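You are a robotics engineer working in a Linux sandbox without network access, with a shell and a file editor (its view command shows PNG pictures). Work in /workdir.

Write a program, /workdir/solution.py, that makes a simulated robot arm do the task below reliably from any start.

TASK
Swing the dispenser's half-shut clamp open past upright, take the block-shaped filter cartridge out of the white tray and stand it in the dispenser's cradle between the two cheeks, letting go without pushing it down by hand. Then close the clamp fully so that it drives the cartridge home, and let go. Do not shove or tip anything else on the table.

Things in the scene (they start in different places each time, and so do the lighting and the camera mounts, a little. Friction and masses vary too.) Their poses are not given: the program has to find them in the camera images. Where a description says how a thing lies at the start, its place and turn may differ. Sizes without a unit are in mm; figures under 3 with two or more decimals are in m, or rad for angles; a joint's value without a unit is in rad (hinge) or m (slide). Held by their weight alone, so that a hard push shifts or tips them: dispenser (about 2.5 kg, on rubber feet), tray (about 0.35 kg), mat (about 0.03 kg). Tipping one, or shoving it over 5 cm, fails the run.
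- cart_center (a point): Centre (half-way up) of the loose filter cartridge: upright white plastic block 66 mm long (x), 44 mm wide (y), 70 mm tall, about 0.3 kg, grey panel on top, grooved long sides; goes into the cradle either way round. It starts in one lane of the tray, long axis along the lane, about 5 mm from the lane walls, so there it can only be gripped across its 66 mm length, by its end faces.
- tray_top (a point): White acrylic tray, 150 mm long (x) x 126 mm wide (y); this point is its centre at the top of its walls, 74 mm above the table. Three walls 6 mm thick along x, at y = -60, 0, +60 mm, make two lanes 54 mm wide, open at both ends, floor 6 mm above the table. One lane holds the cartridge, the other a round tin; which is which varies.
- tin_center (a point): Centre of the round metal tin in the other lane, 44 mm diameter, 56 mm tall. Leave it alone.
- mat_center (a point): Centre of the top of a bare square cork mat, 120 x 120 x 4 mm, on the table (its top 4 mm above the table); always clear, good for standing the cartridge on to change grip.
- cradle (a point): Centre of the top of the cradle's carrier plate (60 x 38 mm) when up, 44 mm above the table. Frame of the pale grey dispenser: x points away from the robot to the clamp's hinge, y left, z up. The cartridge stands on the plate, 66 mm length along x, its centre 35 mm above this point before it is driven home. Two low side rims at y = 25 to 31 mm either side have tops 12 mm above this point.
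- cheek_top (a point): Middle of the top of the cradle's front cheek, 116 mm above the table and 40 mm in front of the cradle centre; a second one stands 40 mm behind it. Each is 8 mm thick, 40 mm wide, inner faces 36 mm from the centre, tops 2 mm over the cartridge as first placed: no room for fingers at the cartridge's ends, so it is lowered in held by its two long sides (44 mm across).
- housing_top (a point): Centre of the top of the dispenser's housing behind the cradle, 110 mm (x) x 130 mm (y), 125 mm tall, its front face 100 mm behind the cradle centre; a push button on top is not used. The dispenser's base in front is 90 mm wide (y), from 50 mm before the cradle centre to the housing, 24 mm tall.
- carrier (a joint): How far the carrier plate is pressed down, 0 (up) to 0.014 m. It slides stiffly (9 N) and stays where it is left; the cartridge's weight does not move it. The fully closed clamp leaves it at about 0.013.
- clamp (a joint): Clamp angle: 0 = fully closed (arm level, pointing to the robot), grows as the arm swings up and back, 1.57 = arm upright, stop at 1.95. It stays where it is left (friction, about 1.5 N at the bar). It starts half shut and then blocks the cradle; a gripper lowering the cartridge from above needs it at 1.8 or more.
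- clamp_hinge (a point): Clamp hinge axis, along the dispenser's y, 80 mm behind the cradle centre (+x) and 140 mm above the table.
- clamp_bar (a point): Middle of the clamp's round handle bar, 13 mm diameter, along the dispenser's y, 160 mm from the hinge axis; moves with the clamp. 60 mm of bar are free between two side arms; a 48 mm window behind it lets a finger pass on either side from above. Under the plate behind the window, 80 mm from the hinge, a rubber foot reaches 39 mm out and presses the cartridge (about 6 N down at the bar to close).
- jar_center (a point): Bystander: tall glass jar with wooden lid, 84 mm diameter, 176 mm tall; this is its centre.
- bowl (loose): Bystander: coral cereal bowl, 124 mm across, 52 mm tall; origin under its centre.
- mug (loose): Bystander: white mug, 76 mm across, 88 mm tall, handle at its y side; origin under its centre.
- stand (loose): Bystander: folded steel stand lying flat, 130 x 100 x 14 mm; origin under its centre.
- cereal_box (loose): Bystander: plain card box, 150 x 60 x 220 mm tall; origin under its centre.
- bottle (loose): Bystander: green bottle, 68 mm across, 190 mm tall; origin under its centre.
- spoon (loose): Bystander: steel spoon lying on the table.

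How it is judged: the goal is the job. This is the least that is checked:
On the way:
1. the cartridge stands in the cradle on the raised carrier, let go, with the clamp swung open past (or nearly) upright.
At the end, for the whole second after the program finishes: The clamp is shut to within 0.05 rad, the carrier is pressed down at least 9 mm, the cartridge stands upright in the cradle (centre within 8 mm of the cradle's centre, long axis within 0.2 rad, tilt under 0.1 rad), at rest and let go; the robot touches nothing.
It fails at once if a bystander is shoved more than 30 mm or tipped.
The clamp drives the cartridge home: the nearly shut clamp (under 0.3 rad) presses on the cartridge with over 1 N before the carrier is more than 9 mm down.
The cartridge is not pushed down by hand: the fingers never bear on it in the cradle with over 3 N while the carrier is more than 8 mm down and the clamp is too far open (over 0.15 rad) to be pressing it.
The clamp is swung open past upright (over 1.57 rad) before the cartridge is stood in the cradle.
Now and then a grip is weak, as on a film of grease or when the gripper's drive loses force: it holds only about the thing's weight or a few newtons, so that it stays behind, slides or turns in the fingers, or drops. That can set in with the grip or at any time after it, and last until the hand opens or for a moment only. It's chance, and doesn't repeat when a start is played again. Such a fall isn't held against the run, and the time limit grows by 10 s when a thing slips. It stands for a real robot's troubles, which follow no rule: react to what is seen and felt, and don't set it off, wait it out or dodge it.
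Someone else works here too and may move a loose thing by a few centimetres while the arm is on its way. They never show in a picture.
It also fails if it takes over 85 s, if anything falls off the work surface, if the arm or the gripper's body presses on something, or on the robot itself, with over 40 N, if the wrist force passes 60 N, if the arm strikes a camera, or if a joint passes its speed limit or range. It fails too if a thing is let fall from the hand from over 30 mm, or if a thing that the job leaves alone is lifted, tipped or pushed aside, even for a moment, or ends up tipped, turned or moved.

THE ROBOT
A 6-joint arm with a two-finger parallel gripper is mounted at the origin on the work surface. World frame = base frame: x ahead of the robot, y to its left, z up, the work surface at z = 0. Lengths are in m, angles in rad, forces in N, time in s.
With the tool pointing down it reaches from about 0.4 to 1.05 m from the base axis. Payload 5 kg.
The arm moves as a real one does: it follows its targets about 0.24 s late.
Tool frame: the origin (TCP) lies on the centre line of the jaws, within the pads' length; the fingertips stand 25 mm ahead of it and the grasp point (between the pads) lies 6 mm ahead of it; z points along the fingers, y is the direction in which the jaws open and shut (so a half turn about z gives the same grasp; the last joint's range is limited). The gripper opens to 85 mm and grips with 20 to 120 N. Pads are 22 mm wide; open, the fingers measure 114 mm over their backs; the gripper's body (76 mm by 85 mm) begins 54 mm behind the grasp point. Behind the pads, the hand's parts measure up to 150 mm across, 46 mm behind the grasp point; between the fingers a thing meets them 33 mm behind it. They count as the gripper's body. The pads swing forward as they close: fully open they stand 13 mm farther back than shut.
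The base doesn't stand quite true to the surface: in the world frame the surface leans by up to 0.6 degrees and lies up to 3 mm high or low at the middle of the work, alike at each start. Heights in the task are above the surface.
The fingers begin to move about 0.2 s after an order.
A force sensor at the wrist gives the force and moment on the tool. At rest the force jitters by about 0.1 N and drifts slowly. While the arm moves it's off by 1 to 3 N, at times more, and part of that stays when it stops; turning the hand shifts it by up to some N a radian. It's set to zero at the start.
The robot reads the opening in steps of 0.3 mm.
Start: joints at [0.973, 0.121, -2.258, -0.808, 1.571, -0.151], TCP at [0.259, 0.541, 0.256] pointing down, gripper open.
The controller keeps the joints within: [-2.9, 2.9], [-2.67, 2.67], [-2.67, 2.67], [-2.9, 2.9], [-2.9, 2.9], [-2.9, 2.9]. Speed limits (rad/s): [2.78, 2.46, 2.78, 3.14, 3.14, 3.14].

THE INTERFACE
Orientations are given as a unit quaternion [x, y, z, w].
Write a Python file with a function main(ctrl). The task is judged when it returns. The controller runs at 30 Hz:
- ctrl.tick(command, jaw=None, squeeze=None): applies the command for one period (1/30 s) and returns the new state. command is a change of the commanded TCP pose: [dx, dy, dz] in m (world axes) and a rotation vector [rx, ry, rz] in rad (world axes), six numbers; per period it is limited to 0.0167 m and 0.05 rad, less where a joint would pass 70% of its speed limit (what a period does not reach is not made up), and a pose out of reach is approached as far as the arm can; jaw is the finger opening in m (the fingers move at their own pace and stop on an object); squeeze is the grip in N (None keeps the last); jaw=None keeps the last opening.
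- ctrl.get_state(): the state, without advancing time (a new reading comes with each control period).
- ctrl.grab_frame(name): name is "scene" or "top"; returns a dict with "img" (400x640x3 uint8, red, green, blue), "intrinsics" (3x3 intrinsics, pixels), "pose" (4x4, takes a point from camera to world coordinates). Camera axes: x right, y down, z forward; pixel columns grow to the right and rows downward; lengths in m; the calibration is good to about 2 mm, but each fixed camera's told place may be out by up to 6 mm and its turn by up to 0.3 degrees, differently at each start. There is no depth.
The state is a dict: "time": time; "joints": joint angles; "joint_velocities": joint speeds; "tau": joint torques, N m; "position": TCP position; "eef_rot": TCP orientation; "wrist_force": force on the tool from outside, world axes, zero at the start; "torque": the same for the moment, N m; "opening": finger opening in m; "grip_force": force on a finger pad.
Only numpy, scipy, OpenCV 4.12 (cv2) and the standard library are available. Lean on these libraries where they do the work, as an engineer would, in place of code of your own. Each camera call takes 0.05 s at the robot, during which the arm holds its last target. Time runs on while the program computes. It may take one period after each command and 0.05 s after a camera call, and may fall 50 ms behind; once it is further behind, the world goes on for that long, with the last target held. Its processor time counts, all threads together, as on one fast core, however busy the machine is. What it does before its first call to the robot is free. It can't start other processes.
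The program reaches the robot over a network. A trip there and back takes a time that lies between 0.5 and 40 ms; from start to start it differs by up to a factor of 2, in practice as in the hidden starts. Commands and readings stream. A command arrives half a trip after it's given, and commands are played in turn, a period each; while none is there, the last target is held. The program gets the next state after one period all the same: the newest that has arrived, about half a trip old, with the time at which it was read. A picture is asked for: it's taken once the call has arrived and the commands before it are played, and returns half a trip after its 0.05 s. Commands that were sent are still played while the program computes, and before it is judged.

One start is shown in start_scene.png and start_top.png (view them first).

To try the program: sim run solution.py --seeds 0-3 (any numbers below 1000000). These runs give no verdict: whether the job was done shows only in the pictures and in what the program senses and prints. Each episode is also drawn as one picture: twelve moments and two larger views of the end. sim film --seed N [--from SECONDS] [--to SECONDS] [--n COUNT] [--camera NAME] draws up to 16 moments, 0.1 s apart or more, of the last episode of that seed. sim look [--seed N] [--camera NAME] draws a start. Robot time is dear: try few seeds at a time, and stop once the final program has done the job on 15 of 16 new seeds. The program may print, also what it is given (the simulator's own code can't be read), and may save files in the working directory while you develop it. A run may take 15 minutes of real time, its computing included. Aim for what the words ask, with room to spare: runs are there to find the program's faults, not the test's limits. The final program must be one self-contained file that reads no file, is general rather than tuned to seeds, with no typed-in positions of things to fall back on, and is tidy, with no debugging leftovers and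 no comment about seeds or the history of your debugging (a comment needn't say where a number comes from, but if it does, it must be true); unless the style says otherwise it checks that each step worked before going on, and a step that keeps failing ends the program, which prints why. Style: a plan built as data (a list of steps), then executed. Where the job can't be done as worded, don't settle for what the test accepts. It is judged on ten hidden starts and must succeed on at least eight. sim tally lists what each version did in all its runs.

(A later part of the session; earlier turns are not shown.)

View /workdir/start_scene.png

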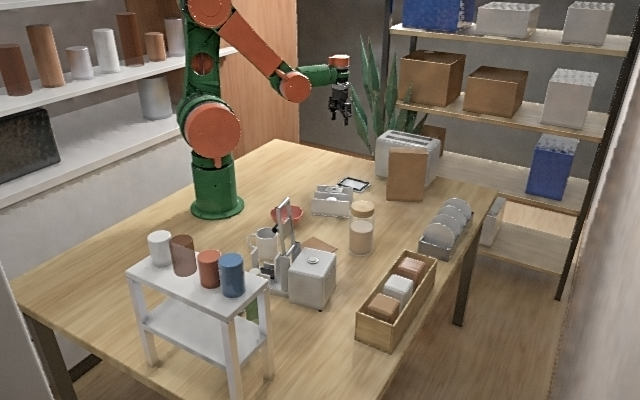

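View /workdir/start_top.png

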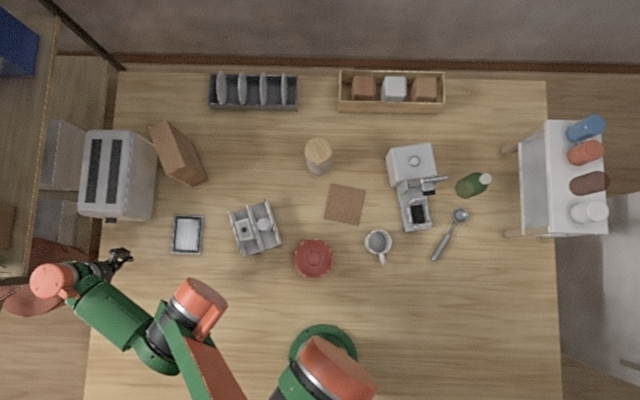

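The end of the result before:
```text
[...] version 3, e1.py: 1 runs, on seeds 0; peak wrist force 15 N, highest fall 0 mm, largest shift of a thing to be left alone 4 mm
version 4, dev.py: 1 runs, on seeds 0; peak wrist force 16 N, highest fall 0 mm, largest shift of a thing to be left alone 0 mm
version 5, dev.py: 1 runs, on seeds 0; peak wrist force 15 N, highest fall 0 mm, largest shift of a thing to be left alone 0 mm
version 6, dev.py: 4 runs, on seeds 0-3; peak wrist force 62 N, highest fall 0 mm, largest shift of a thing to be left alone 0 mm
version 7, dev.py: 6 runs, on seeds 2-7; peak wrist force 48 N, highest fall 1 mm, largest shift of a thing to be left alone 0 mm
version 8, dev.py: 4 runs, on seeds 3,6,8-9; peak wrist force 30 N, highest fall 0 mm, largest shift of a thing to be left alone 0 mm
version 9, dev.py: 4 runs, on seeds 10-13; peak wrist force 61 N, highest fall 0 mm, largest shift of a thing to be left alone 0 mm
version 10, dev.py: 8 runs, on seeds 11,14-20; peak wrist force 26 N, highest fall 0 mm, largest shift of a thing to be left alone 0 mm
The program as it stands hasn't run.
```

```bash
cd /workdir && cat -n solution.py | sed -n '900,$p'; cat gf.py; cat lg.py; ls -t data | head -12
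```

```text
   900	    def recover(self, fault):
   901	        """Put the cartridge down if its place in the hand is in doubt, and look afresh."""
   902	        arm = self.arm
   903	        if arm.lost_cartridge():
   904	            self.cartridge = np.r_[arm.position[:2], arm.hand[3]]
   905	            arm.release()
   906	        elif not arm.held_width:
   907	            arm.release()
   908	        elif not isinstance(fault, Moved):
   909	            self.stand_on_mat()
   910	        if self.surveyed():
   911	            self.look()
   912	
   913	    # Checks, on what was last seen and felt.
   914	
   915	    def surveyed(self):
   916	        return self.mat is not None
   917	
   918	    def clamp_is_open(self):
   919	        return self.clamp >= CLAMP_OPEN - 0.11 or self.seated
   920	
   921	    def out_of_tray(self):
   922	        return self.floor != TRAY_FLOOR
   923	
   924	    def ends_let_go(self):
   925	        return self.arm.held_width != CARTRIDGE_LENGTH
   926	
   927	    def held_by_sides(self):
   928	        return self.arm.held_width == CARTRIDGE_WIDTH or self.seated
   929	
   930	    def in_cradle(self):
   931	        return self.seated
   932	
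   933	    def clamp_is_shut(self):
   934	        return self.pressed
   935	
   936	
   937	Step = namedtuple("Step", "name actions check")
   938	
   939	PLAN = [
   940	    Step("find the things", [(Job.survey,)], Job.surveyed),
   941	    Step("swing the clamp open", [(Job.open_clamp,), (Job.look,)], Job.clamp_is_open),
   942	    Step("lift the cartridge from the tray by its ends", [(Job.pick, CARTRIDGE_LENGTH)], Job.out_of_tray),
   943	    Step("stand it on the mat", [(Job.stand_on_mat,), (Job.look,)], Job.ends_let_go),
   944	    Step("lift it by its long sides", [(Job.pick, CARTRIDGE_WIDTH)], Job.held_by_sides),
   945	    Step("stand it in the cradle", [(Job.stand_in_cradle,), (Job.look,)], Job.in_cradle),
   946	    Step("close the clamp", [(Job.close_clamp,)], Job.clamp_is_shut),
   947	]
   948	
   949	
   950	def main(ctrl):
   951	    """Carry out the first step whose check fails, until all pass or one has used up its tries."""
   952	    job, tries, trouble = Job(ctrl), Counter(), None
   953	    while step := next((step for step in PLAN if not step.check(job)), None):
   954	        if tries[step.name] == TRIES:
   955	            print(f"Stopped: could not {step.name} in {TRIES} tries: {trouble}.")
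   956	            return
   957	        tries[step.name] += 1
   958	        trouble = "its result did not show in the pictures"
   959	        print(f"{job.arm.state['time']:5.1f} s: {step.name}")
   960	        try:
   961	            for action, *arguments in step.actions:
   962	                action(job, *arguments)
   963	        except Fault as fault:
   964	            trouble = str(fault)
   965	            print(f"         {trouble}")
   966	            try:
   967	                job.recover(fault)
   968	            except Fault as second_fault:
   969	                print(f"Stopped: could not {step.name}: {trouble}, and then {second_fault}.")
   970	                return
   971	    print(f"{job.arm.state['time']:5.1f} s: done")
import pickle,glob,sys,numpy as np
for fn in sorted(glob.glob('data/r*'))[int(sys.argv[1]):]:
    L,F,E=pickle.load(open(fn,'rb'));g=np.array([l['grip_force'] for l in L]);o=np.array([l['opening'] for l in L]);z=np.array([l['position'][2] for l in L]);t=np.array([l['time'] for l in L]);fz=np.array([l['wrist_force'][2] for l in L])
    h=(g>5)&(o>.03);st=np.flatnonzero(h[1:]&~h[:-1])+1;en=np.flatnonzero(~h[1:]&h[:-1])
    for a,b in zip(st,en):
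        if b-a<60: continue
        i=a+np.argmax(z[a:b]>z[a]+.004);j=a+np.flatnonzero(z[a:b]>z[b]+.004)[-1] if (z[a:b]>z[b]+.004).any() else i+1
        j=max(j,i+1);floor=.0984 if z[b]>.096 else .0585
        print(fn[-9:-4],'%.1f w%.0f g0 %.1f  min %+.2f max %+.2f  open %.1f  maxstep %.2f slide %.1f'%(t[a],o[i]*1000,g[i],g[i:j].min()-g[i],g[i:j].max()-g[i],np.ptp(o[i:j])*1000,np.abs(np.diff(g[i:j+1])).max(),(z[b]-floor)*1000))
import pickle,sys,glob,numpy as np
np.set_printoptions(precision=4,suppress=True,linewidth=200)
f=glob.glob('data/r*'+sys.argv[1]+'*')[0] if sys.argv[1]!='-' else sorted(glob.glob('data/r*'))[-1]
L,F,E=pickle.load(open(f,'rb'))
a,b,n=float(sys.argv[2]),float(sys.argv[3]),int(sys.argv[4])
for l in [l for l in L if a<=l['time']<=b][::n]: print('%.2f'%l['time'],l['position'],l['wrist_force'].round(1),l['torque'].round(2),'%.4f %.1f'%(l['opening'],l['grip_force']))
r1799224384663_14001.pkl
r1799224387538_14436.pkl
r1799224379692_13725.pkl
r1799224379681_13722.pkl
r1799224319015_8431.pkl
r1799224319017_8434.pkl
r1799224319075_8430.pkl
r1799224319023_8433.pkl
r1799224211449_2530.pkl
r1799224211676_2521.pkl
r1799224211665_2525.pkl
r1799224211598_2522.pkl
```

```bash
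cd /workdir && python3 gf.py -26
```

```text
10175 25.0 w66 g0 23.2  min -0.06 max +0.01  open 0.0  maxstep 0.01 slide 2.6
10172 16.1 w66 g0 23.2  min -0.06 max +0.01  open 0.0  maxstep 0.01 slide 3.0
10172 32.1 w44 g0 22.1  min -0.02 max +0.00  open 0.0  maxstep 0.01 slide 3.8
10177 14.7 w66 g0 23.2  min -0.08 max +0.00  open 0.0  maxstep 0.02 slide 2.6
10177 30.7 w44 g0 21.2  min -0.02 max +0.00  open 0.0  maxstep 0.01 slide 2.7
10176 15.6 w66 g0 23.1  min -0.09 max +0.00  open 0.0  maxstep 0.02 slide 2.6
10176 31.6 w44 g0 23.6  min -0.01 max +0.02  open 0.0  maxstep 0.01 slide 5.5
16877 23.1 w66 g0 23.1  min -0.05 max +0.03  open 0.0  maxstep 0.02 slide 2.1
16877 40.5 w44 g0 22.3  min -0.11 max +0.02  open 0.0  maxstep 0.09 slide 7.1
16880 18.7 w66 g0 23.1  min -0.01 max +0.06  open 0.0  maxstep 0.01 slide 2.3
16880 35.9 w44 g0 22.8  min -0.45 max +0.58  open 0.0  maxstep 0.51 slide 2.9
16882 15.3 w66 g0 22.9  min -0.03 max +0.01  open 0.0  maxstep 0.01 slide 2.3
16882 32.2 w44 g0 22.1  min -0.57 max +0.03  open 0.0  maxstep 0.41 slide 2.0
16879 17.4 w66 g0 22.9  min -0.03 max +1.73  open 0.3  maxstep 1.66 slide 13.7
16879 33.0 w44 g0 22.4  min -0.33 max +0.42  open 0.0  maxstep 0.50 slide 2.6
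21312 17.6 w66 g0 22.8  min -0.05 max +0.03  open 0.0  maxstep 0.01 slide 1.8
21312 42.1 w44 g0 22.6  min -0.16 max +1.13  open 0.0  maxstep 0.49 slide 1.3
21312 66.2 w44 g0 22.7  min -0.05 max +1.68  open 0.0  maxstep 0.61 slide 1.2
21648 15.8 w66 g0 23.0  min -0.05 max +0.05  open 0.0  maxstep 0.02 slide 2.2
21648 32.8 w44 g0 22.8  min -0.53 max +0.42  open 0.0  maxstep 0.32 slide 1.7
27757 16.0 w66 g0 22.9  min -0.07 max +0.03  open 0.0  maxstep 0.02 slide 2.5
27757 34.3 w44 g0 12.3  min +0.00 max +0.00  open 0.0  maxstep 0.42 slide -0.6
27757 57.9 w44 g0 22.4  min -1.76 max +9.10  open 0.3  maxstep 9.77 slide 7.4
27750 17.5 w66 g0 22.8  min -0.05 max +0.03  open 0.0  maxstep 0.01 slide 2.3
27750 35.4 w44 g0 21.5  min -0.03 max +0.00  open 0.0  maxstep 0.00 slide 3.2
27748 23.1 w66 g0 22.9  min -0.03 max +1.96  open 0.3  maxstep 1.87 slide 14.9
27748 39.8 w44 g0 22.2  min -0.24 max +0.16  open 0.0  maxstep 0.25 slide 2.1
27752 17.8 w66 g0 23.0  min -0.04 max +0.05  open 0.0  maxstep 0.02 slide 2.9
27752 36.1 w44 g0 22.5  min -0.05 max +0.00  open 0.0  maxstep 0.01 slide 3.0
_2530 13.9 w66 g0 23.3  min -0.01 max +0.07  open 0.0  maxstep 0.02 slide 2.3
_2530 29.6 w44 g0 22.9  min -1.07 max +10.49  open 0.3  maxstep 11.57 slide 6.4
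_2525 14.6 w66 g0 23.3  min -0.01 max +0.04  open 0.0  maxstep 0.02 slide 2.7
_2525 29.8 w44 g0 22.2  min -0.04 max +0.00  open 0.0  maxstep 0.01 slide 2.2
_2521 16.5 w66 g0 23.0  min -0.04 max +0.03  open 0.0  maxstep 0.01 slide 3.0
_2521 31.7 w44 g0 23.4  min -0.36 max +0.71  open 0.0  maxstep 1.07 slide 5.9
_8431 16.3 w67 g0 23.0  min -0.04 max +0.02  open 0.0  maxstep 0.01 slide 5.2
_8431 31.8 w44 g0 21.5  min -0.03 max +0.00  open 0.0  maxstep 0.01 slide 3.8
_8434 14.9 w66 g0 23.2  min -0.04 max +0.03  open 0.0  maxstep 0.02 slide 2.8
_8434 30.4 w44 g0 22.0  min -0.06 max +0.00  open 0.0  maxstep 0.01 slide 3.6
_8433 13.7 w66 g0 23.2  min -0.01 max +0.06  open 0.0  maxstep 0.01 slide 2.3
_8433 29.2 w44 g0 22.6  min -0.05 max +0.00  open 0.0  maxstep 0.01 slide 2.4
_8430 13.9 w66 g0 23.2  min -0.06 max +0.00  open 0.0  maxstep 0.02 slide 2.8
_8430 29.7 w44 g0 23.2  min -0.01 max +0.02  open 0.0  maxstep 0.01 slide 5.8
13722 16.2 w66 g0 23.3  min -0.06 max +0.00  open 0.0  maxstep 0.02 slide 3.2
13722 31.6 w44 g0 22.7  min -0.05 max +0.00  open 0.0  maxstep 0.01 slide 3.7
13725 15.3 w66 g0 22.8  min -0.01 max +0.05  open 0.0  maxstep 0.01 slide 2.7
13725 30.5 w44 g0 21.6  min -0.02 max +0.01  open 0.0  maxstep 0.01 slide 2.2
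14001 23.3 w66 g0 22.9  min -0.01 max +0.05  open 0.0  maxstep 0.01 slide 2.8
14001 38.7 w44 g0 23.1  min -2.42 max +2.27  open 0.0  maxstep 4.67 slide 6.4
14436 20.5 w66 g0 23.0  min -0.01 max +0.05  open 0.0  maxstep 0.02 slide 3.3
14436 35.5 w44 g0 22.5  min -0.01 max +0.01  open 0.0  maxstep 0.01 slide 2.2
```

```bash
cd /workdir && echo 8430; python3 lg.py _8430 29.5 31.6 1; echo 8431;  python3 lg.py _8431 16.2 17.8 1; echo 14001; python3 lg.py _14001 14.0 18 2
```

```text
8430
29.52 [0.4728 0.0623 0.0599] [-1.   0.6 -0.1] [ 0.02  0.06 -0.04] 0.0681 0.0
29.56 [0.4728 0.0623 0.0599] [-1.2  0.9 -0.1] [ 0.03  0.06 -0.04] 0.0634 0.0
29.59 [0.4728 0.0623 0.0598] [-1.3  0.6  0.1] [ 0.02  0.06 -0.04] 0.0584 0.0
29.62 [0.4727 0.0623 0.0596] [-1.4  0.7  0.2] [ 0.02  0.06 -0.04] 0.0538 0.0
29.66 [0.4726 0.0623 0.0595] [-1.4  1.  -0.1] [ 0.03  0.06 -0.04] 0.0485 0.0
29.69 [0.4726 0.0623 0.0594] [-4.6 -8.5 15.8] [-1.56  0.58 -0.11] 0.0438 19.2
29.73 [0.4726 0.0622 0.0594] [-4.8  1.9  8.9] [ 0.24  0.79 -0.05] 0.0438 24.3
29.76 [0.4726 0.0623 0.0594] [-4.5  1.1 10.5] [ 0.16  0.7  -0.04] 0.0438 24.2
29.79 [0.4726 0.0622 0.0594] [-4.7  1.2 13.6] [ 0.15  0.8  -0.04] 0.0438 24.6
29.82 [0.4726 0.0623 0.0594] [-5.3  1.4 11.7] [ 0.15  0.82 -0.04] 0.0438 24.6
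29.86 [0.4726 0.0622 0.0594] [-5.2  1.  12. ] [ 0.14  0.83 -0.04] 0.0438 24.6
29.89 [0.4726 0.0622 0.0594] [-4.9  1.2 11.6] [ 0.15  0.82 -0.05] 0.0438 24.6
29.93 [0.4726 0.0622 0.0594] [-0.1  1.2  2.2] [ 0.12 -0.09 -0.04] 0.0438 23.4
29.96 [0.4725 0.0622 0.0593] [0.2 0.8 1.6] [ 0.09 -0.18 -0.05] 0.0438 23.4
29.99 [0.4724 0.0623 0.0593] [-0.3  0.5 -0.8] [ 0.04 -0.12 -0.03] 0.0438 23.2
30.02 [0.4724 0.0623 0.0594] [-1.1  0.8 -2.5] [ 0.05  0.06 -0.04] 0.0438 23.0
30.06 [0.4724 0.0623 0.0599] [-1.1  0.9 -2.1] [ 0.05  0.09 -0.05] 0.0438 23.0
30.09 [0.4725 0.0623 0.0607] [-1.1  0.9 -2.5] [ 0.08  0.09 -0.04] 0.0438 22.4
30.12 [0.4727 0.0622 0.0618] [-1.6  0.9 -2.3] [ 0.1   0.07 -0.05] 0.0438 21.5
30.16 [0.4728 0.0622 0.0631] [-1.2  1.2 -2.2] [ 0.13  0.06 -0.04] 0.0438 20.6
30.19 [0.4729 0.0622 0.0645] [-1.1  0.6 -3.6] [ 0.03  0.03 -0.03] 0.0438 23.2
30.23 [0.4729 0.0622 0.066 ] [-1.   0.2 -3.7] [ 0.02  0.04 -0.04] 0.0438 23.2
30.26 [0.473  0.0622 0.0674] [-1.1  0.3 -4. ] [ 0.03  0.06 -0.04] 0.0438 23.2
30.29 [0.4731 0.0622 0.0688] [-1.1 -0.1 -3.4] [ 0.03  0.06 -0.03] 0.0438 23.2
30.32 [0.4733 0.0622 0.07  ] [-1.1  0.7 -3.3] [ 0.03  0.05 -0.03] 0.0438 23.2
30.36 [0.4734 0.0622 0.071 ] [-1.7  0.5 -3. ] [ 0.03  0.06 -0.04] 0.0438 23.2
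30.39 [0.4735 0.0622 0.0716] [-1.2  0.6 -2.8] [ 0.03  0.04 -0.04] 0.0438 23.2
30.43 [0.4735 0.0622 0.0719] [-1.4  0.6 -3. ] [ 0.03  0.05 -0.04] 0.0438 23.2
30.46 [0.4735 0.0622 0.072 ] [-1.3  0.6 -2.8] [ 0.03  0.05 -0.04] 0.0438 23.2
30.49 [0.4733 0.0622 0.0718] [-1.5  0.4 -3.1] [ 0.03  0.07 -0.04] 0.0438 23.2
30.52 [0.4731 0.0622 0.0715] [-1.4  0.5 -3.1] [ 0.03  0.06 -0.04] 0.0438 23.2
30.56 [0.4729 0.0622 0.0713] [-1.4  0.4 -3.2] [ 0.03  0.04 -0.04] 0.0438 23.2
30.59 [0.4727 0.0622 0.071 ] [-0.9  0.2 -3.1] [ 0.02  0.05 -0.04] 0.0438 23.2
30.62 [0.4725 0.0623 0.0709] [-1.3  0.3 -3.5] [ 0.03  0.05 -0.03] 0.0438 23.2
30.66 [0.4723 0.0623 0.0706] [-0.8  0.1 -3.2] [ 0.02  0.03 -0.03] 0.0438 23.2
30.69 [0.4719 0.0623 0.0704] [-1.1  0.1 -3.4] [ 0.03  0.03 -0.04] 0.0438 23.2
30.73 [0.4715 0.0623 0.0703] [-1.1  0.6 -3.3] [ 0.03  0.04 -0.04] 0.0438 23.2
30.76 [0.471  0.0623 0.0704] [-1.2  0.6 -3.6] [ 0.03  0.04 -0.03] 0.0438 23.2
30.79 [0.4706 0.0624 0.0709] [-1.6  0.3 -3.8] [ 0.03  0.04 -0.04] 0.0438 23.2
30.82 [0.4702 0.0624 0.072 ] [-1.5  0.1 -3.6] [ 0.03  0.05 -0.04] 0.0438 23.2
30.86 [0.47   0.0624 0.0737] [-1.4 -0.  -4.1] [ 0.03  0.05 -0.03] 0.0438 23.2
30.89 [0.4698 0.0624 0.0761] [-1.7  0.5 -3.7] [ 0.03  0.05 -0.04] 0.0438 23.2
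30.93 [0.4698 0.0624 0.0791] [-2.7  0.1 -4.7] [ 0.02  0.04 -0.04] 0.0438 23.2
30.96 [0.4698 0.0624 0.0827] [-1.6  0.2 -4.5] [ 0.03  0.03 -0.04] 0.0438 23.2
30.99 [0.4699 0.0624 0.0869] [-1.9  0.5 -4.3] [ 0.03  0.03 -0.03] 0.0438 23.2
31.02 [0.4699 0.0624 0.0916] [-0.9  0.4 -5.2] [ 0.04  0.02 -0.03] 0.0438 23.2
31.06 [0.4699 0.0624 0.0969] [-0.   0.3 -4.6] [ 0.03  0.03 -0.04] 0.0438 23.2
31.09 [0.47   0.0624 0.1027] [ 0.2  0.8 -5.2] [ 0.04  0.04 -0.05] 0.0438 23.2
31.12 [0.47   0.0624 0.1092] [-0.3  0.5 -4.4] [ 0.03  0.04 -0.04] 0.0438 23.2
31.16 [0.4701 0.0624 0.1162] [ 0.5  0.4 -3.9] [ 0.03  0.04 -0.04] 0.0438 23.2
31.19 [0.4702 0.0624 0.124 ] [-0.6  1.2 -3.3] [ 0.04  0.04 -0.04] 0.0438 23.2
31.23 [0.4705 0.0624 0.1324] [-0.4  1.1 -4.5] [ 0.04  0.04 -0.04] 0.0438 23.2
31.26 [0.4708 0.0624 0.1414] [-0.5  0.  -3.1] [ 0.03 -0.01 -0.05] 0.0438 23.2
31.29 [0.4709 0.0624 0.1507] [-1.7  0.  -3.6] [ 0.03  0.03 -0.03] 0.0438 23.2
31.32 [0.4711 0.0623 0.1604] [-2.1  0.5 -4.5] [ 0.01  0.06 -0.04] 0.0438 23.2
31.36 [0.4716 0.0624 0.1705] [-2.8  1.4 -2.8] [ 0.01  0.09 -0.04] 0.0438 23.2
31.39 [0.4726 0.0627 0.1808] [-2.9  2.1 -3. ] [-0.    0.09 -0.03] 0.0438 23.2
31.43 [0.474  0.0633 0.1912] [-2.  -0.5 -2.1] [-0.    0.09 -0.03] 0.0438 23.2
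31.46 [0.4759 0.0642 0.2014] [-2.5 -0.9 -4.3] [-0.02  0.09 -0.03] 0.0438 23.2
31.49 [0.4781 0.0655 0.2112] [-1.5 -0.1 -4.2] [-0.03  0.09 -0.04] 0.0438 23.2
31.52 [0.4805 0.0673 0.2204] [-1.1  0.3 -3.5] [-0.04  0.09 -0.04] 0.0438 23.2
31.56 [0.483  0.0696 0.2289] [-1.  -0.4 -3.3] [-0.04  0.08 -0.04] 0.0438 23.2
31.59 [0.4857 0.0725 0.2365] [-1.8  0.1 -2.2] [-0.05  0.07 -0.04] 0.0438 23.2
8431
16.20 [0.428  0.1029 0.0623] [0.2 1.2 0.1] [ 0.   -0.04  0.01] 0.0817 0.0
16.23 [0.4281 0.1029 0.0624] [ 0.2  1.1 -0.2] [ 0.   -0.04  0.  ] 0.0774 0.0
16.27 [0.4281 0.1029 0.0625] [ 0.1  1.  -0.1] [-0.01 -0.04 -0.01] 0.0727 0.0
16.30 [0.4281 0.1029 0.0625] [0.5 0.8 0.1] [-0.01 -0.06  0.01] 0.0681 0.0
16.33 [0.4282 0.1029 0.0626] [-6.   0.9 18.8] [-0.12  1.03 -0.  ] 0.0671 17.3
16.37 [0.4284 0.1029 0.0627] [-3.4  1.3 11.6] [-0.05  0.53 -0.01] 0.0667 19.3
16.40 [0.4284 0.1029 0.0627] [-4.3  1.2 16.4] [-0.05  0.64 -0.  ] 0.0667 20.2
16.43 [0.4284 0.1029 0.0626] [-4.9  1.3 20.5] [-0.05  0.77 -0.01] 0.0667 20.7
16.47 [0.4284 0.1029 0.0626] [-5.9  1.6 20. ] [-0.05  0.96 -0.02] 0.0667 20.5
16.50 [0.4284 0.1029 0.0626] [-5.7  1.2 20.3] [-0.05  1.   -0.02] 0.0667 20.6
16.53 [0.4284 0.1029 0.0626] [-5.8  1.4 20.1] [-0.05  1.   -0.01] 0.0667 20.6
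16.57 [0.4284 0.1029 0.0626] [-4.9  1.4 21.9] [-0.04  0.82 -0.  ] 0.0667 20.8
16.60 [0.4283 0.1029 0.0626] [-0.1  1.4 27.2] [-0.07 -0.2   0.01] 0.0667 21.6
16.63 [0.4282 0.1029 0.0626] [ 8.5  2.1 25.6] [-0.08 -1.98  0.03] 0.0667 21.8
16.67 [0.428  0.1029 0.0626] [ 7.2  1.2 23.6] [-0.22 -2.04  0.02] 0.0667 22.9
16.70 [0.4276 0.1029 0.0627] [ 6.3  1.  20.4] [-0.25 -1.9   0.02] 0.0667 22.7
16.73 [0.4272 0.1029 0.0629] [ 3.8  1.  11.6] [-0.17 -1.26  0.02] 0.0667 20.8
16.77 [0.4267 0.1029 0.0632] [1.1 1.4 1.4] [-0.04 -0.44  0.01] 0.0667 21.8
16.80 [0.4264 0.1029 0.0637] [-0.1  0.9 -3.6] [ 0.01 -0.07 -0.  ] 0.0667 23.0
16.83 [0.4262 0.1029 0.0646] [-0.3  1.3 -3.2] [ 0.01 -0.07  0.  ] 0.0667 23.0
16.87 [0.4263 0.1029 0.0659] [ 0.2  1.6 -2.8] [ 0.01 -0.06  0.01] 0.0667 23.0
16.90 [0.4267 0.1029 0.0674] [ 0.4  1.6 -2.8] [ 0.   -0.08  0.  ] 0.0667 23.0
16.93 [0.4272 0.1029 0.0691] [ 0.3  1.4 -2.7] [ 0.01 -0.1   0.01] 0.0667 23.0
16.97 [0.4277 0.1029 0.0707] [ 0.1  1.3 -2.6] [ 0.   -0.09  0.  ] 0.0667 23.0
17.00 [0.4282 0.1029 0.0722] [ 0.3  1.3 -2.9] [ 0.01 -0.1  -0.  ] 0.0667 23.0
17.03 [0.4286 0.1029 0.0734] [ 0.1  0.7 -2.9] [ 0.   -0.11  0.01] 0.0667 23.0
17.07 [0.4288 0.1029 0.0743] [ 0.1  1.  -2.6] [ 0.01 -0.11  0.  ] 0.0667 23.0
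17.10 [0.4289 0.1029 0.0746] [ 0.1  1.  -2.5] [-0.   -0.11  0.01] 0.0667 23.0
17.13 [0.4287 0.1029 0.0746] [ 0.5  1.  -2.7] [ 0.   -0.11  0.  ] 0.0667 23.0
17.17 [0.4283 0.1029 0.0743] [ 0.4  0.6 -2.6] [ 0.01 -0.1   0.01] 0.0667 23.0
17.20 [0.4279 0.1029 0.0738] [-0.1  0.8 -3.1] [ 0.  -0.1 -0. ] 0.0667 23.0
17.23 [0.4275 0.1029 0.0733] [-0.1  1.  -2.8] [ 0.01 -0.1   0.01] 0.0667 23.0
17.27 [0.4271 0.1029 0.0729] [ 0.1  1.  -3. ] [-0.01 -0.09  0.  ] 0.0667 23.0
17.30 [0.4268 0.1029 0.0725] [-0.1  1.2 -2.8] [-0.   -0.11  0.  ] 0.0667 23.0
17.33 [0.4265 0.1029 0.0722] [ 0.5  0.9 -2.6] [ 0.01 -0.13  0.  ] 0.0667 23.0
17.37 [0.4261 0.1029 0.0719] [-0.2  1.6 -2.7] [ 0.01 -0.11  0.  ] 0.0667 23.0
17.40 [0.4256 0.1028 0.0716] [-0.   1.2 -2.8] [-0.   -0.11  0.01] 0.0667 23.0
17.43 [0.4251 0.1028 0.0714] [-0.1  1.4 -3.2] [-0.01 -0.11  0.  ] 0.0667 23.0
17.47 [0.4246 0.1028 0.0717] [-0.3  0.8 -3.4] [-0.01 -0.11  0.01] 0.0667 23.0
17.50 [0.4242 0.1028 0.0724] [ 0.1  1.  -3.3] [ 0.01 -0.11  0.01] 0.0667 23.0
17.53 [0.4239 0.1028 0.0736] [ 0.7  1.7 -3.4] [-0.01 -0.13  0.01] 0.0667 23.0
17.57 [0.4237 0.1028 0.0755] [ 0.4  1.2 -3.4] [ 0.01 -0.13  0.  ] 0.0667 23.0
17.60 [0.4236 0.1028 0.0779] [ 0.5  1.6 -3.6] [-0.   -0.13  0.01] 0.0667 23.0
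17.63 [0.4237 0.1028 0.081 ] [ 0.6  0.6 -3.5] [ 0.   -0.14 -0.  ] 0.0667 23.0
17.67 [0.4237 0.1028 0.0846] [ 0.   0.3 -4.2] [ 0.   -0.14  0.01] 0.0667 23.0
17.70 [0.4239 0.1028 0.0889] [ 0.4  0.3 -3.3] [ 0.01 -0.15  0.01] 0.0667 23.0
17.73 [0.4241 0.1028 0.0938] [ 0.4  0.1 -3.5] [ 0.   -0.16  0.  ] 0.0667 23.0
17.77 [0.4243 0.1028 0.0994] [ 1.   0.5 -2.6] [ 0.01 -0.16  0.  ] 0.0667 23.0
17.80 [0.4246 0.1028 0.1057] [ 1.   1.  -2.1] [ 0.   -0.15 -0.  ] 0.0667 23.0
14001
14.03 [ 0.398  -0.3431  0.0629] [-0.5 -0.8  0. ] [0. 0. 0.] 0.0850 0.0
14.09 [ 0.3981 -0.3431  0.063 ] [-0.1 -0.5 -0.2] [ 0.01 -0.    0.  ] 0.0774 0.0
14.16 [ 0.3982 -0.3432  0.063 ] [-0.1 -0.3 -0. ] [-0.   -0.01 -0.01] 0.0681 0.0
14.22 [ 0.3982 -0.3433  0.0631] [-1.   0.7  2.8] [ 0.3   0.31 -0.01] 0.0657 22.0
14.29 [ 0.3983 -0.3434  0.0631] [-2.5  3.4 15.2] [ 0.78  0.84 -0.03] 0.0657 23.5
14.36 [ 0.3983 -0.3434  0.0631] [-2.2  2.6 14.1] [ 0.7   0.79 -0.04] 0.0657 23.3
14.43 [ 0.3983 -0.3434  0.0631] [-2.1  2.5 12.3] [ 0.65  0.7  -0.03] 0.0657 23.2
14.49 [ 0.3982 -0.3433  0.0631] [ 0.4 -1.1  1.5] [-0.11 -0.1  -0.  ] 0.0657 21.9
14.56 [ 0.3981 -0.3432  0.0635] [-0.4 -0.4 -3.1] [ 0.  0. -0.] 0.0657 22.9
14.62 [ 0.3982 -0.3433  0.0651] [-0.2 -0.2 -2.9] [-0.01  0.01  0.  ] 0.0657 22.9
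14.69 [ 0.3983 -0.3434  0.0677] [-0.3 -0.4 -2.7] [ 0.01 -0.   -0.01] 0.0657 22.9
14.76 [ 0.3983 -0.3435  0.0705] [-0.9 -0.6 -2.4] [ 0.02  0.06 -0.  ] 0.0657 22.8
14.82 [ 0.3985 -0.3436  0.0731] [-0.7 -0.7 -1.7] [ 0.02 -0.   -0.  ] 0.0657 22.8
14.89 [ 0.3986 -0.3438  0.0747] [-0.5 -0.3 -1.7] [-0.    0.02  0.01] 0.0657 22.8
14.96 [ 0.3985 -0.3437  0.0751] [-0.1 -0.5 -1.8] [-0.01 -0.   -0.  ] 0.0657 22.8
15.03 [ 0.3984 -0.3435  0.0748] [ 0.1 -1.2  0.5] [-0.1   0.02  0.01] 0.0657 23.1
15.09 [ 0.3983 -0.3434  0.0745] [ 0.6 -1.9  1.2] [-0.14 -0.01  0.02] 0.0657 23.2
15.16 [ 0.3979 -0.3429  0.0741] [ 1.1 -1.   2. ] [-0.14 -0.15 -0.  ] 0.0657 23.6
15.22 [ 0.3974 -0.3424  0.0744] [-0.5 -0.6 -2.2] [-0.   -0.   -0.01] 0.0657 22.9
15.29 [ 0.3975 -0.3425  0.0753] [-0.5 -0.9 -2.1] [ 0.02  0.03 -0.01] 0.0657 22.8
15.36 [ 0.3976 -0.3426  0.0756] [-0.2 -0.8 -2.3] [ 0.01  0.02 -0.01] 0.0657 22.8
15.43 [ 0.3977 -0.3426  0.0757] [-0.2 -0.6 -2.2] [ 0.01  0.02 -0.01] 0.0657 22.8
15.49 [ 0.3977 -0.3427  0.0758] [-0.1 -0.7  0. ] [ 0.01  0.01 -0.01] 0.0691 0.0
15.56 [ 0.3977 -0.3427  0.0757] [-0.  -0.5 -0.1] [-0.  0. -0.] 0.0780 0.0
15.62 [ 0.3976 -0.3426  0.0755] [ 0.1 -0.6 -0.4] [ 0. -0. -0.] 0.0847 0.0
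15.69 [ 0.3976 -0.3425  0.0753] [-0.2 -0.7 -0.2] [ 0. -0.  0.] 0.0850 0.0
15.76 [ 0.3976 -0.3425  0.0752] [-0.2 -0.7  0. ] [ 0.02 -0.01  0.  ] 0.0850 0.0
15.82 [ 0.3975 -0.3425  0.0753] [-0.2 -0.6 -0.3] [ 0.   -0.   -0.01] 0.0850 0.0
15.89 [ 0.3974 -0.3423  0.0757] [-0.2 -0.4 -0.3] [ 0.   -0.01 -0.01] 0.0850 0.0
15.96 [ 0.3972 -0.342   0.0777] [ 0.1 -1.2 -1. ] [-0.01 -0.   -0.01] 0.0850 0.0
16.02 [ 0.3969 -0.3418  0.0825] [ 0.5 -0.2 -1.7] [0. 0. 0.] 0.0850 0.0
16.09 [ 0.3968 -0.3416  0.0902] [ 0.7  0.2 -1.3] [ 0.    0.   -0.01] 0.0850 0.0
16.16 [ 0.3968 -0.3417  0.1006] [-0.2  0.2 -1.8] [ 0.    0.   -0.01] 0.0850 0.0
16.23 [ 0.3969 -0.3418  0.1136] [ 0.4 -0.2 -2.1] [ 0.   -0.01  0.  ] 0.0850 0.0
16.29 [ 0.3972 -0.342   0.1294] [-1.2  0.2 -0.9] [-0.  0. -0.] 0.0850 0.0
16.36 [ 0.3973 -0.3422  0.1476] [-0.9 -0.9 -1.5] [-0.01 -0.01 -0.  ] 0.0850 0.0
16.43 [ 0.3976 -0.3421  0.1677] [-1.5 -1.7  0.1] [-0.02  0.02 -0.  ] 0.0850 0.0
16.49 [ 0.3996 -0.3413  0.1889] [-0.1 -3.2  0.1] [-0.03  0.03 -0.01] 0.0850 0.0
16.56 [ 0.4036 -0.3388  0.2094] [ 0.5 -0.9  0.4] [-0.04  0.03 -0.01] 0.0850 0.0
16.62 [ 0.4096 -0.3335  0.2274] [ 0.1 -1.7 -0.3] [-0.04  0.04  0.  ] 0.0850 0.0
16.69 [ 0.4175 -0.325   0.2421] [-0.7 -0.7  1. ] [-0.04  0.03 -0.  ] 0.0850 0.0
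16.76 [ 0.4273 -0.3131  0.2533] [ 0.2 -2.2  0.5] [-0.04  0.04 -0.01] 0.0850 0.0
16.82 [ 0.4391 -0.2981  0.2615] [-2.4 -1.8 -0.2] [-0.04  0.03  0.  ] 0.0850 0.0
16.89 [ 0.4524 -0.2805  0.267 ] [-1.3 -1.5 -1.1] [-0.01  0.01 -0.01] 0.0850 0.0
16.96 [ 0.4662 -0.2612  0.2701] [-1.2 -1.3 -0.6] [ 0.   -0.01 -0.01] 0.0850 0.0
17.02 [ 0.4795 -0.2419  0.2715] [-0.4 -0.7 -0.8] [ 0.03 -0.02 -0.01] 0.0850 0.0
17.09 [ 0.4912 -0.2238  0.2718] [-0.5  0.2 -0.9] [ 0.05 -0.03 -0.  ] 0.0850 0.0
17.16 [ 0.501  -0.2078  0.2716] [-0.  -0.1  0.4] [ 0.06 -0.03  0.  ] 0.0850 0.0
17.23 [ 0.5087 -0.1945  0.2712] [ 0.4 -0.3  0.6] [ 0.06 -0.03  0.  ] 0.0850 0.0
17.29 [ 0.5143 -0.1842  0.2709] [-0.1 -0.5 -0.3] [ 0.06 -0.03 -0.  ] 0.0850 0.0
17.36 [ 0.5181 -0.1772  0.2708] [-0.2 -0.5 -1.2] [ 0.05 -0.03  0.  ] 0.0850 0.0
17.43 [ 0.5204 -0.1732  0.2708] [-0.8  0.  -0.5] [ 0.04 -0.02 -0.01] 0.0850 0.0
17.49 [ 0.5216 -0.1712  0.2708] [ 0.1 -0.5 -0.3] [ 0.02 -0.   -0.  ] 0.0850 0.0
17.56 [ 0.5223 -0.1703  0.2709] [-0.5 -0.7  0. ] [ 0.01 -0.01  0.  ] 0.0850 0.0
17.62 [ 0.5227 -0.1697  0.2708] [-0.3 -0.7 -0.6] [ 0.01  0.   -0.  ] 0.0850 0.0
17.69 [ 0.523  -0.1693  0.2708] [-0.2 -0.4 -0.5] [ 0.   -0.   -0.01] 0.0850 0.0
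```

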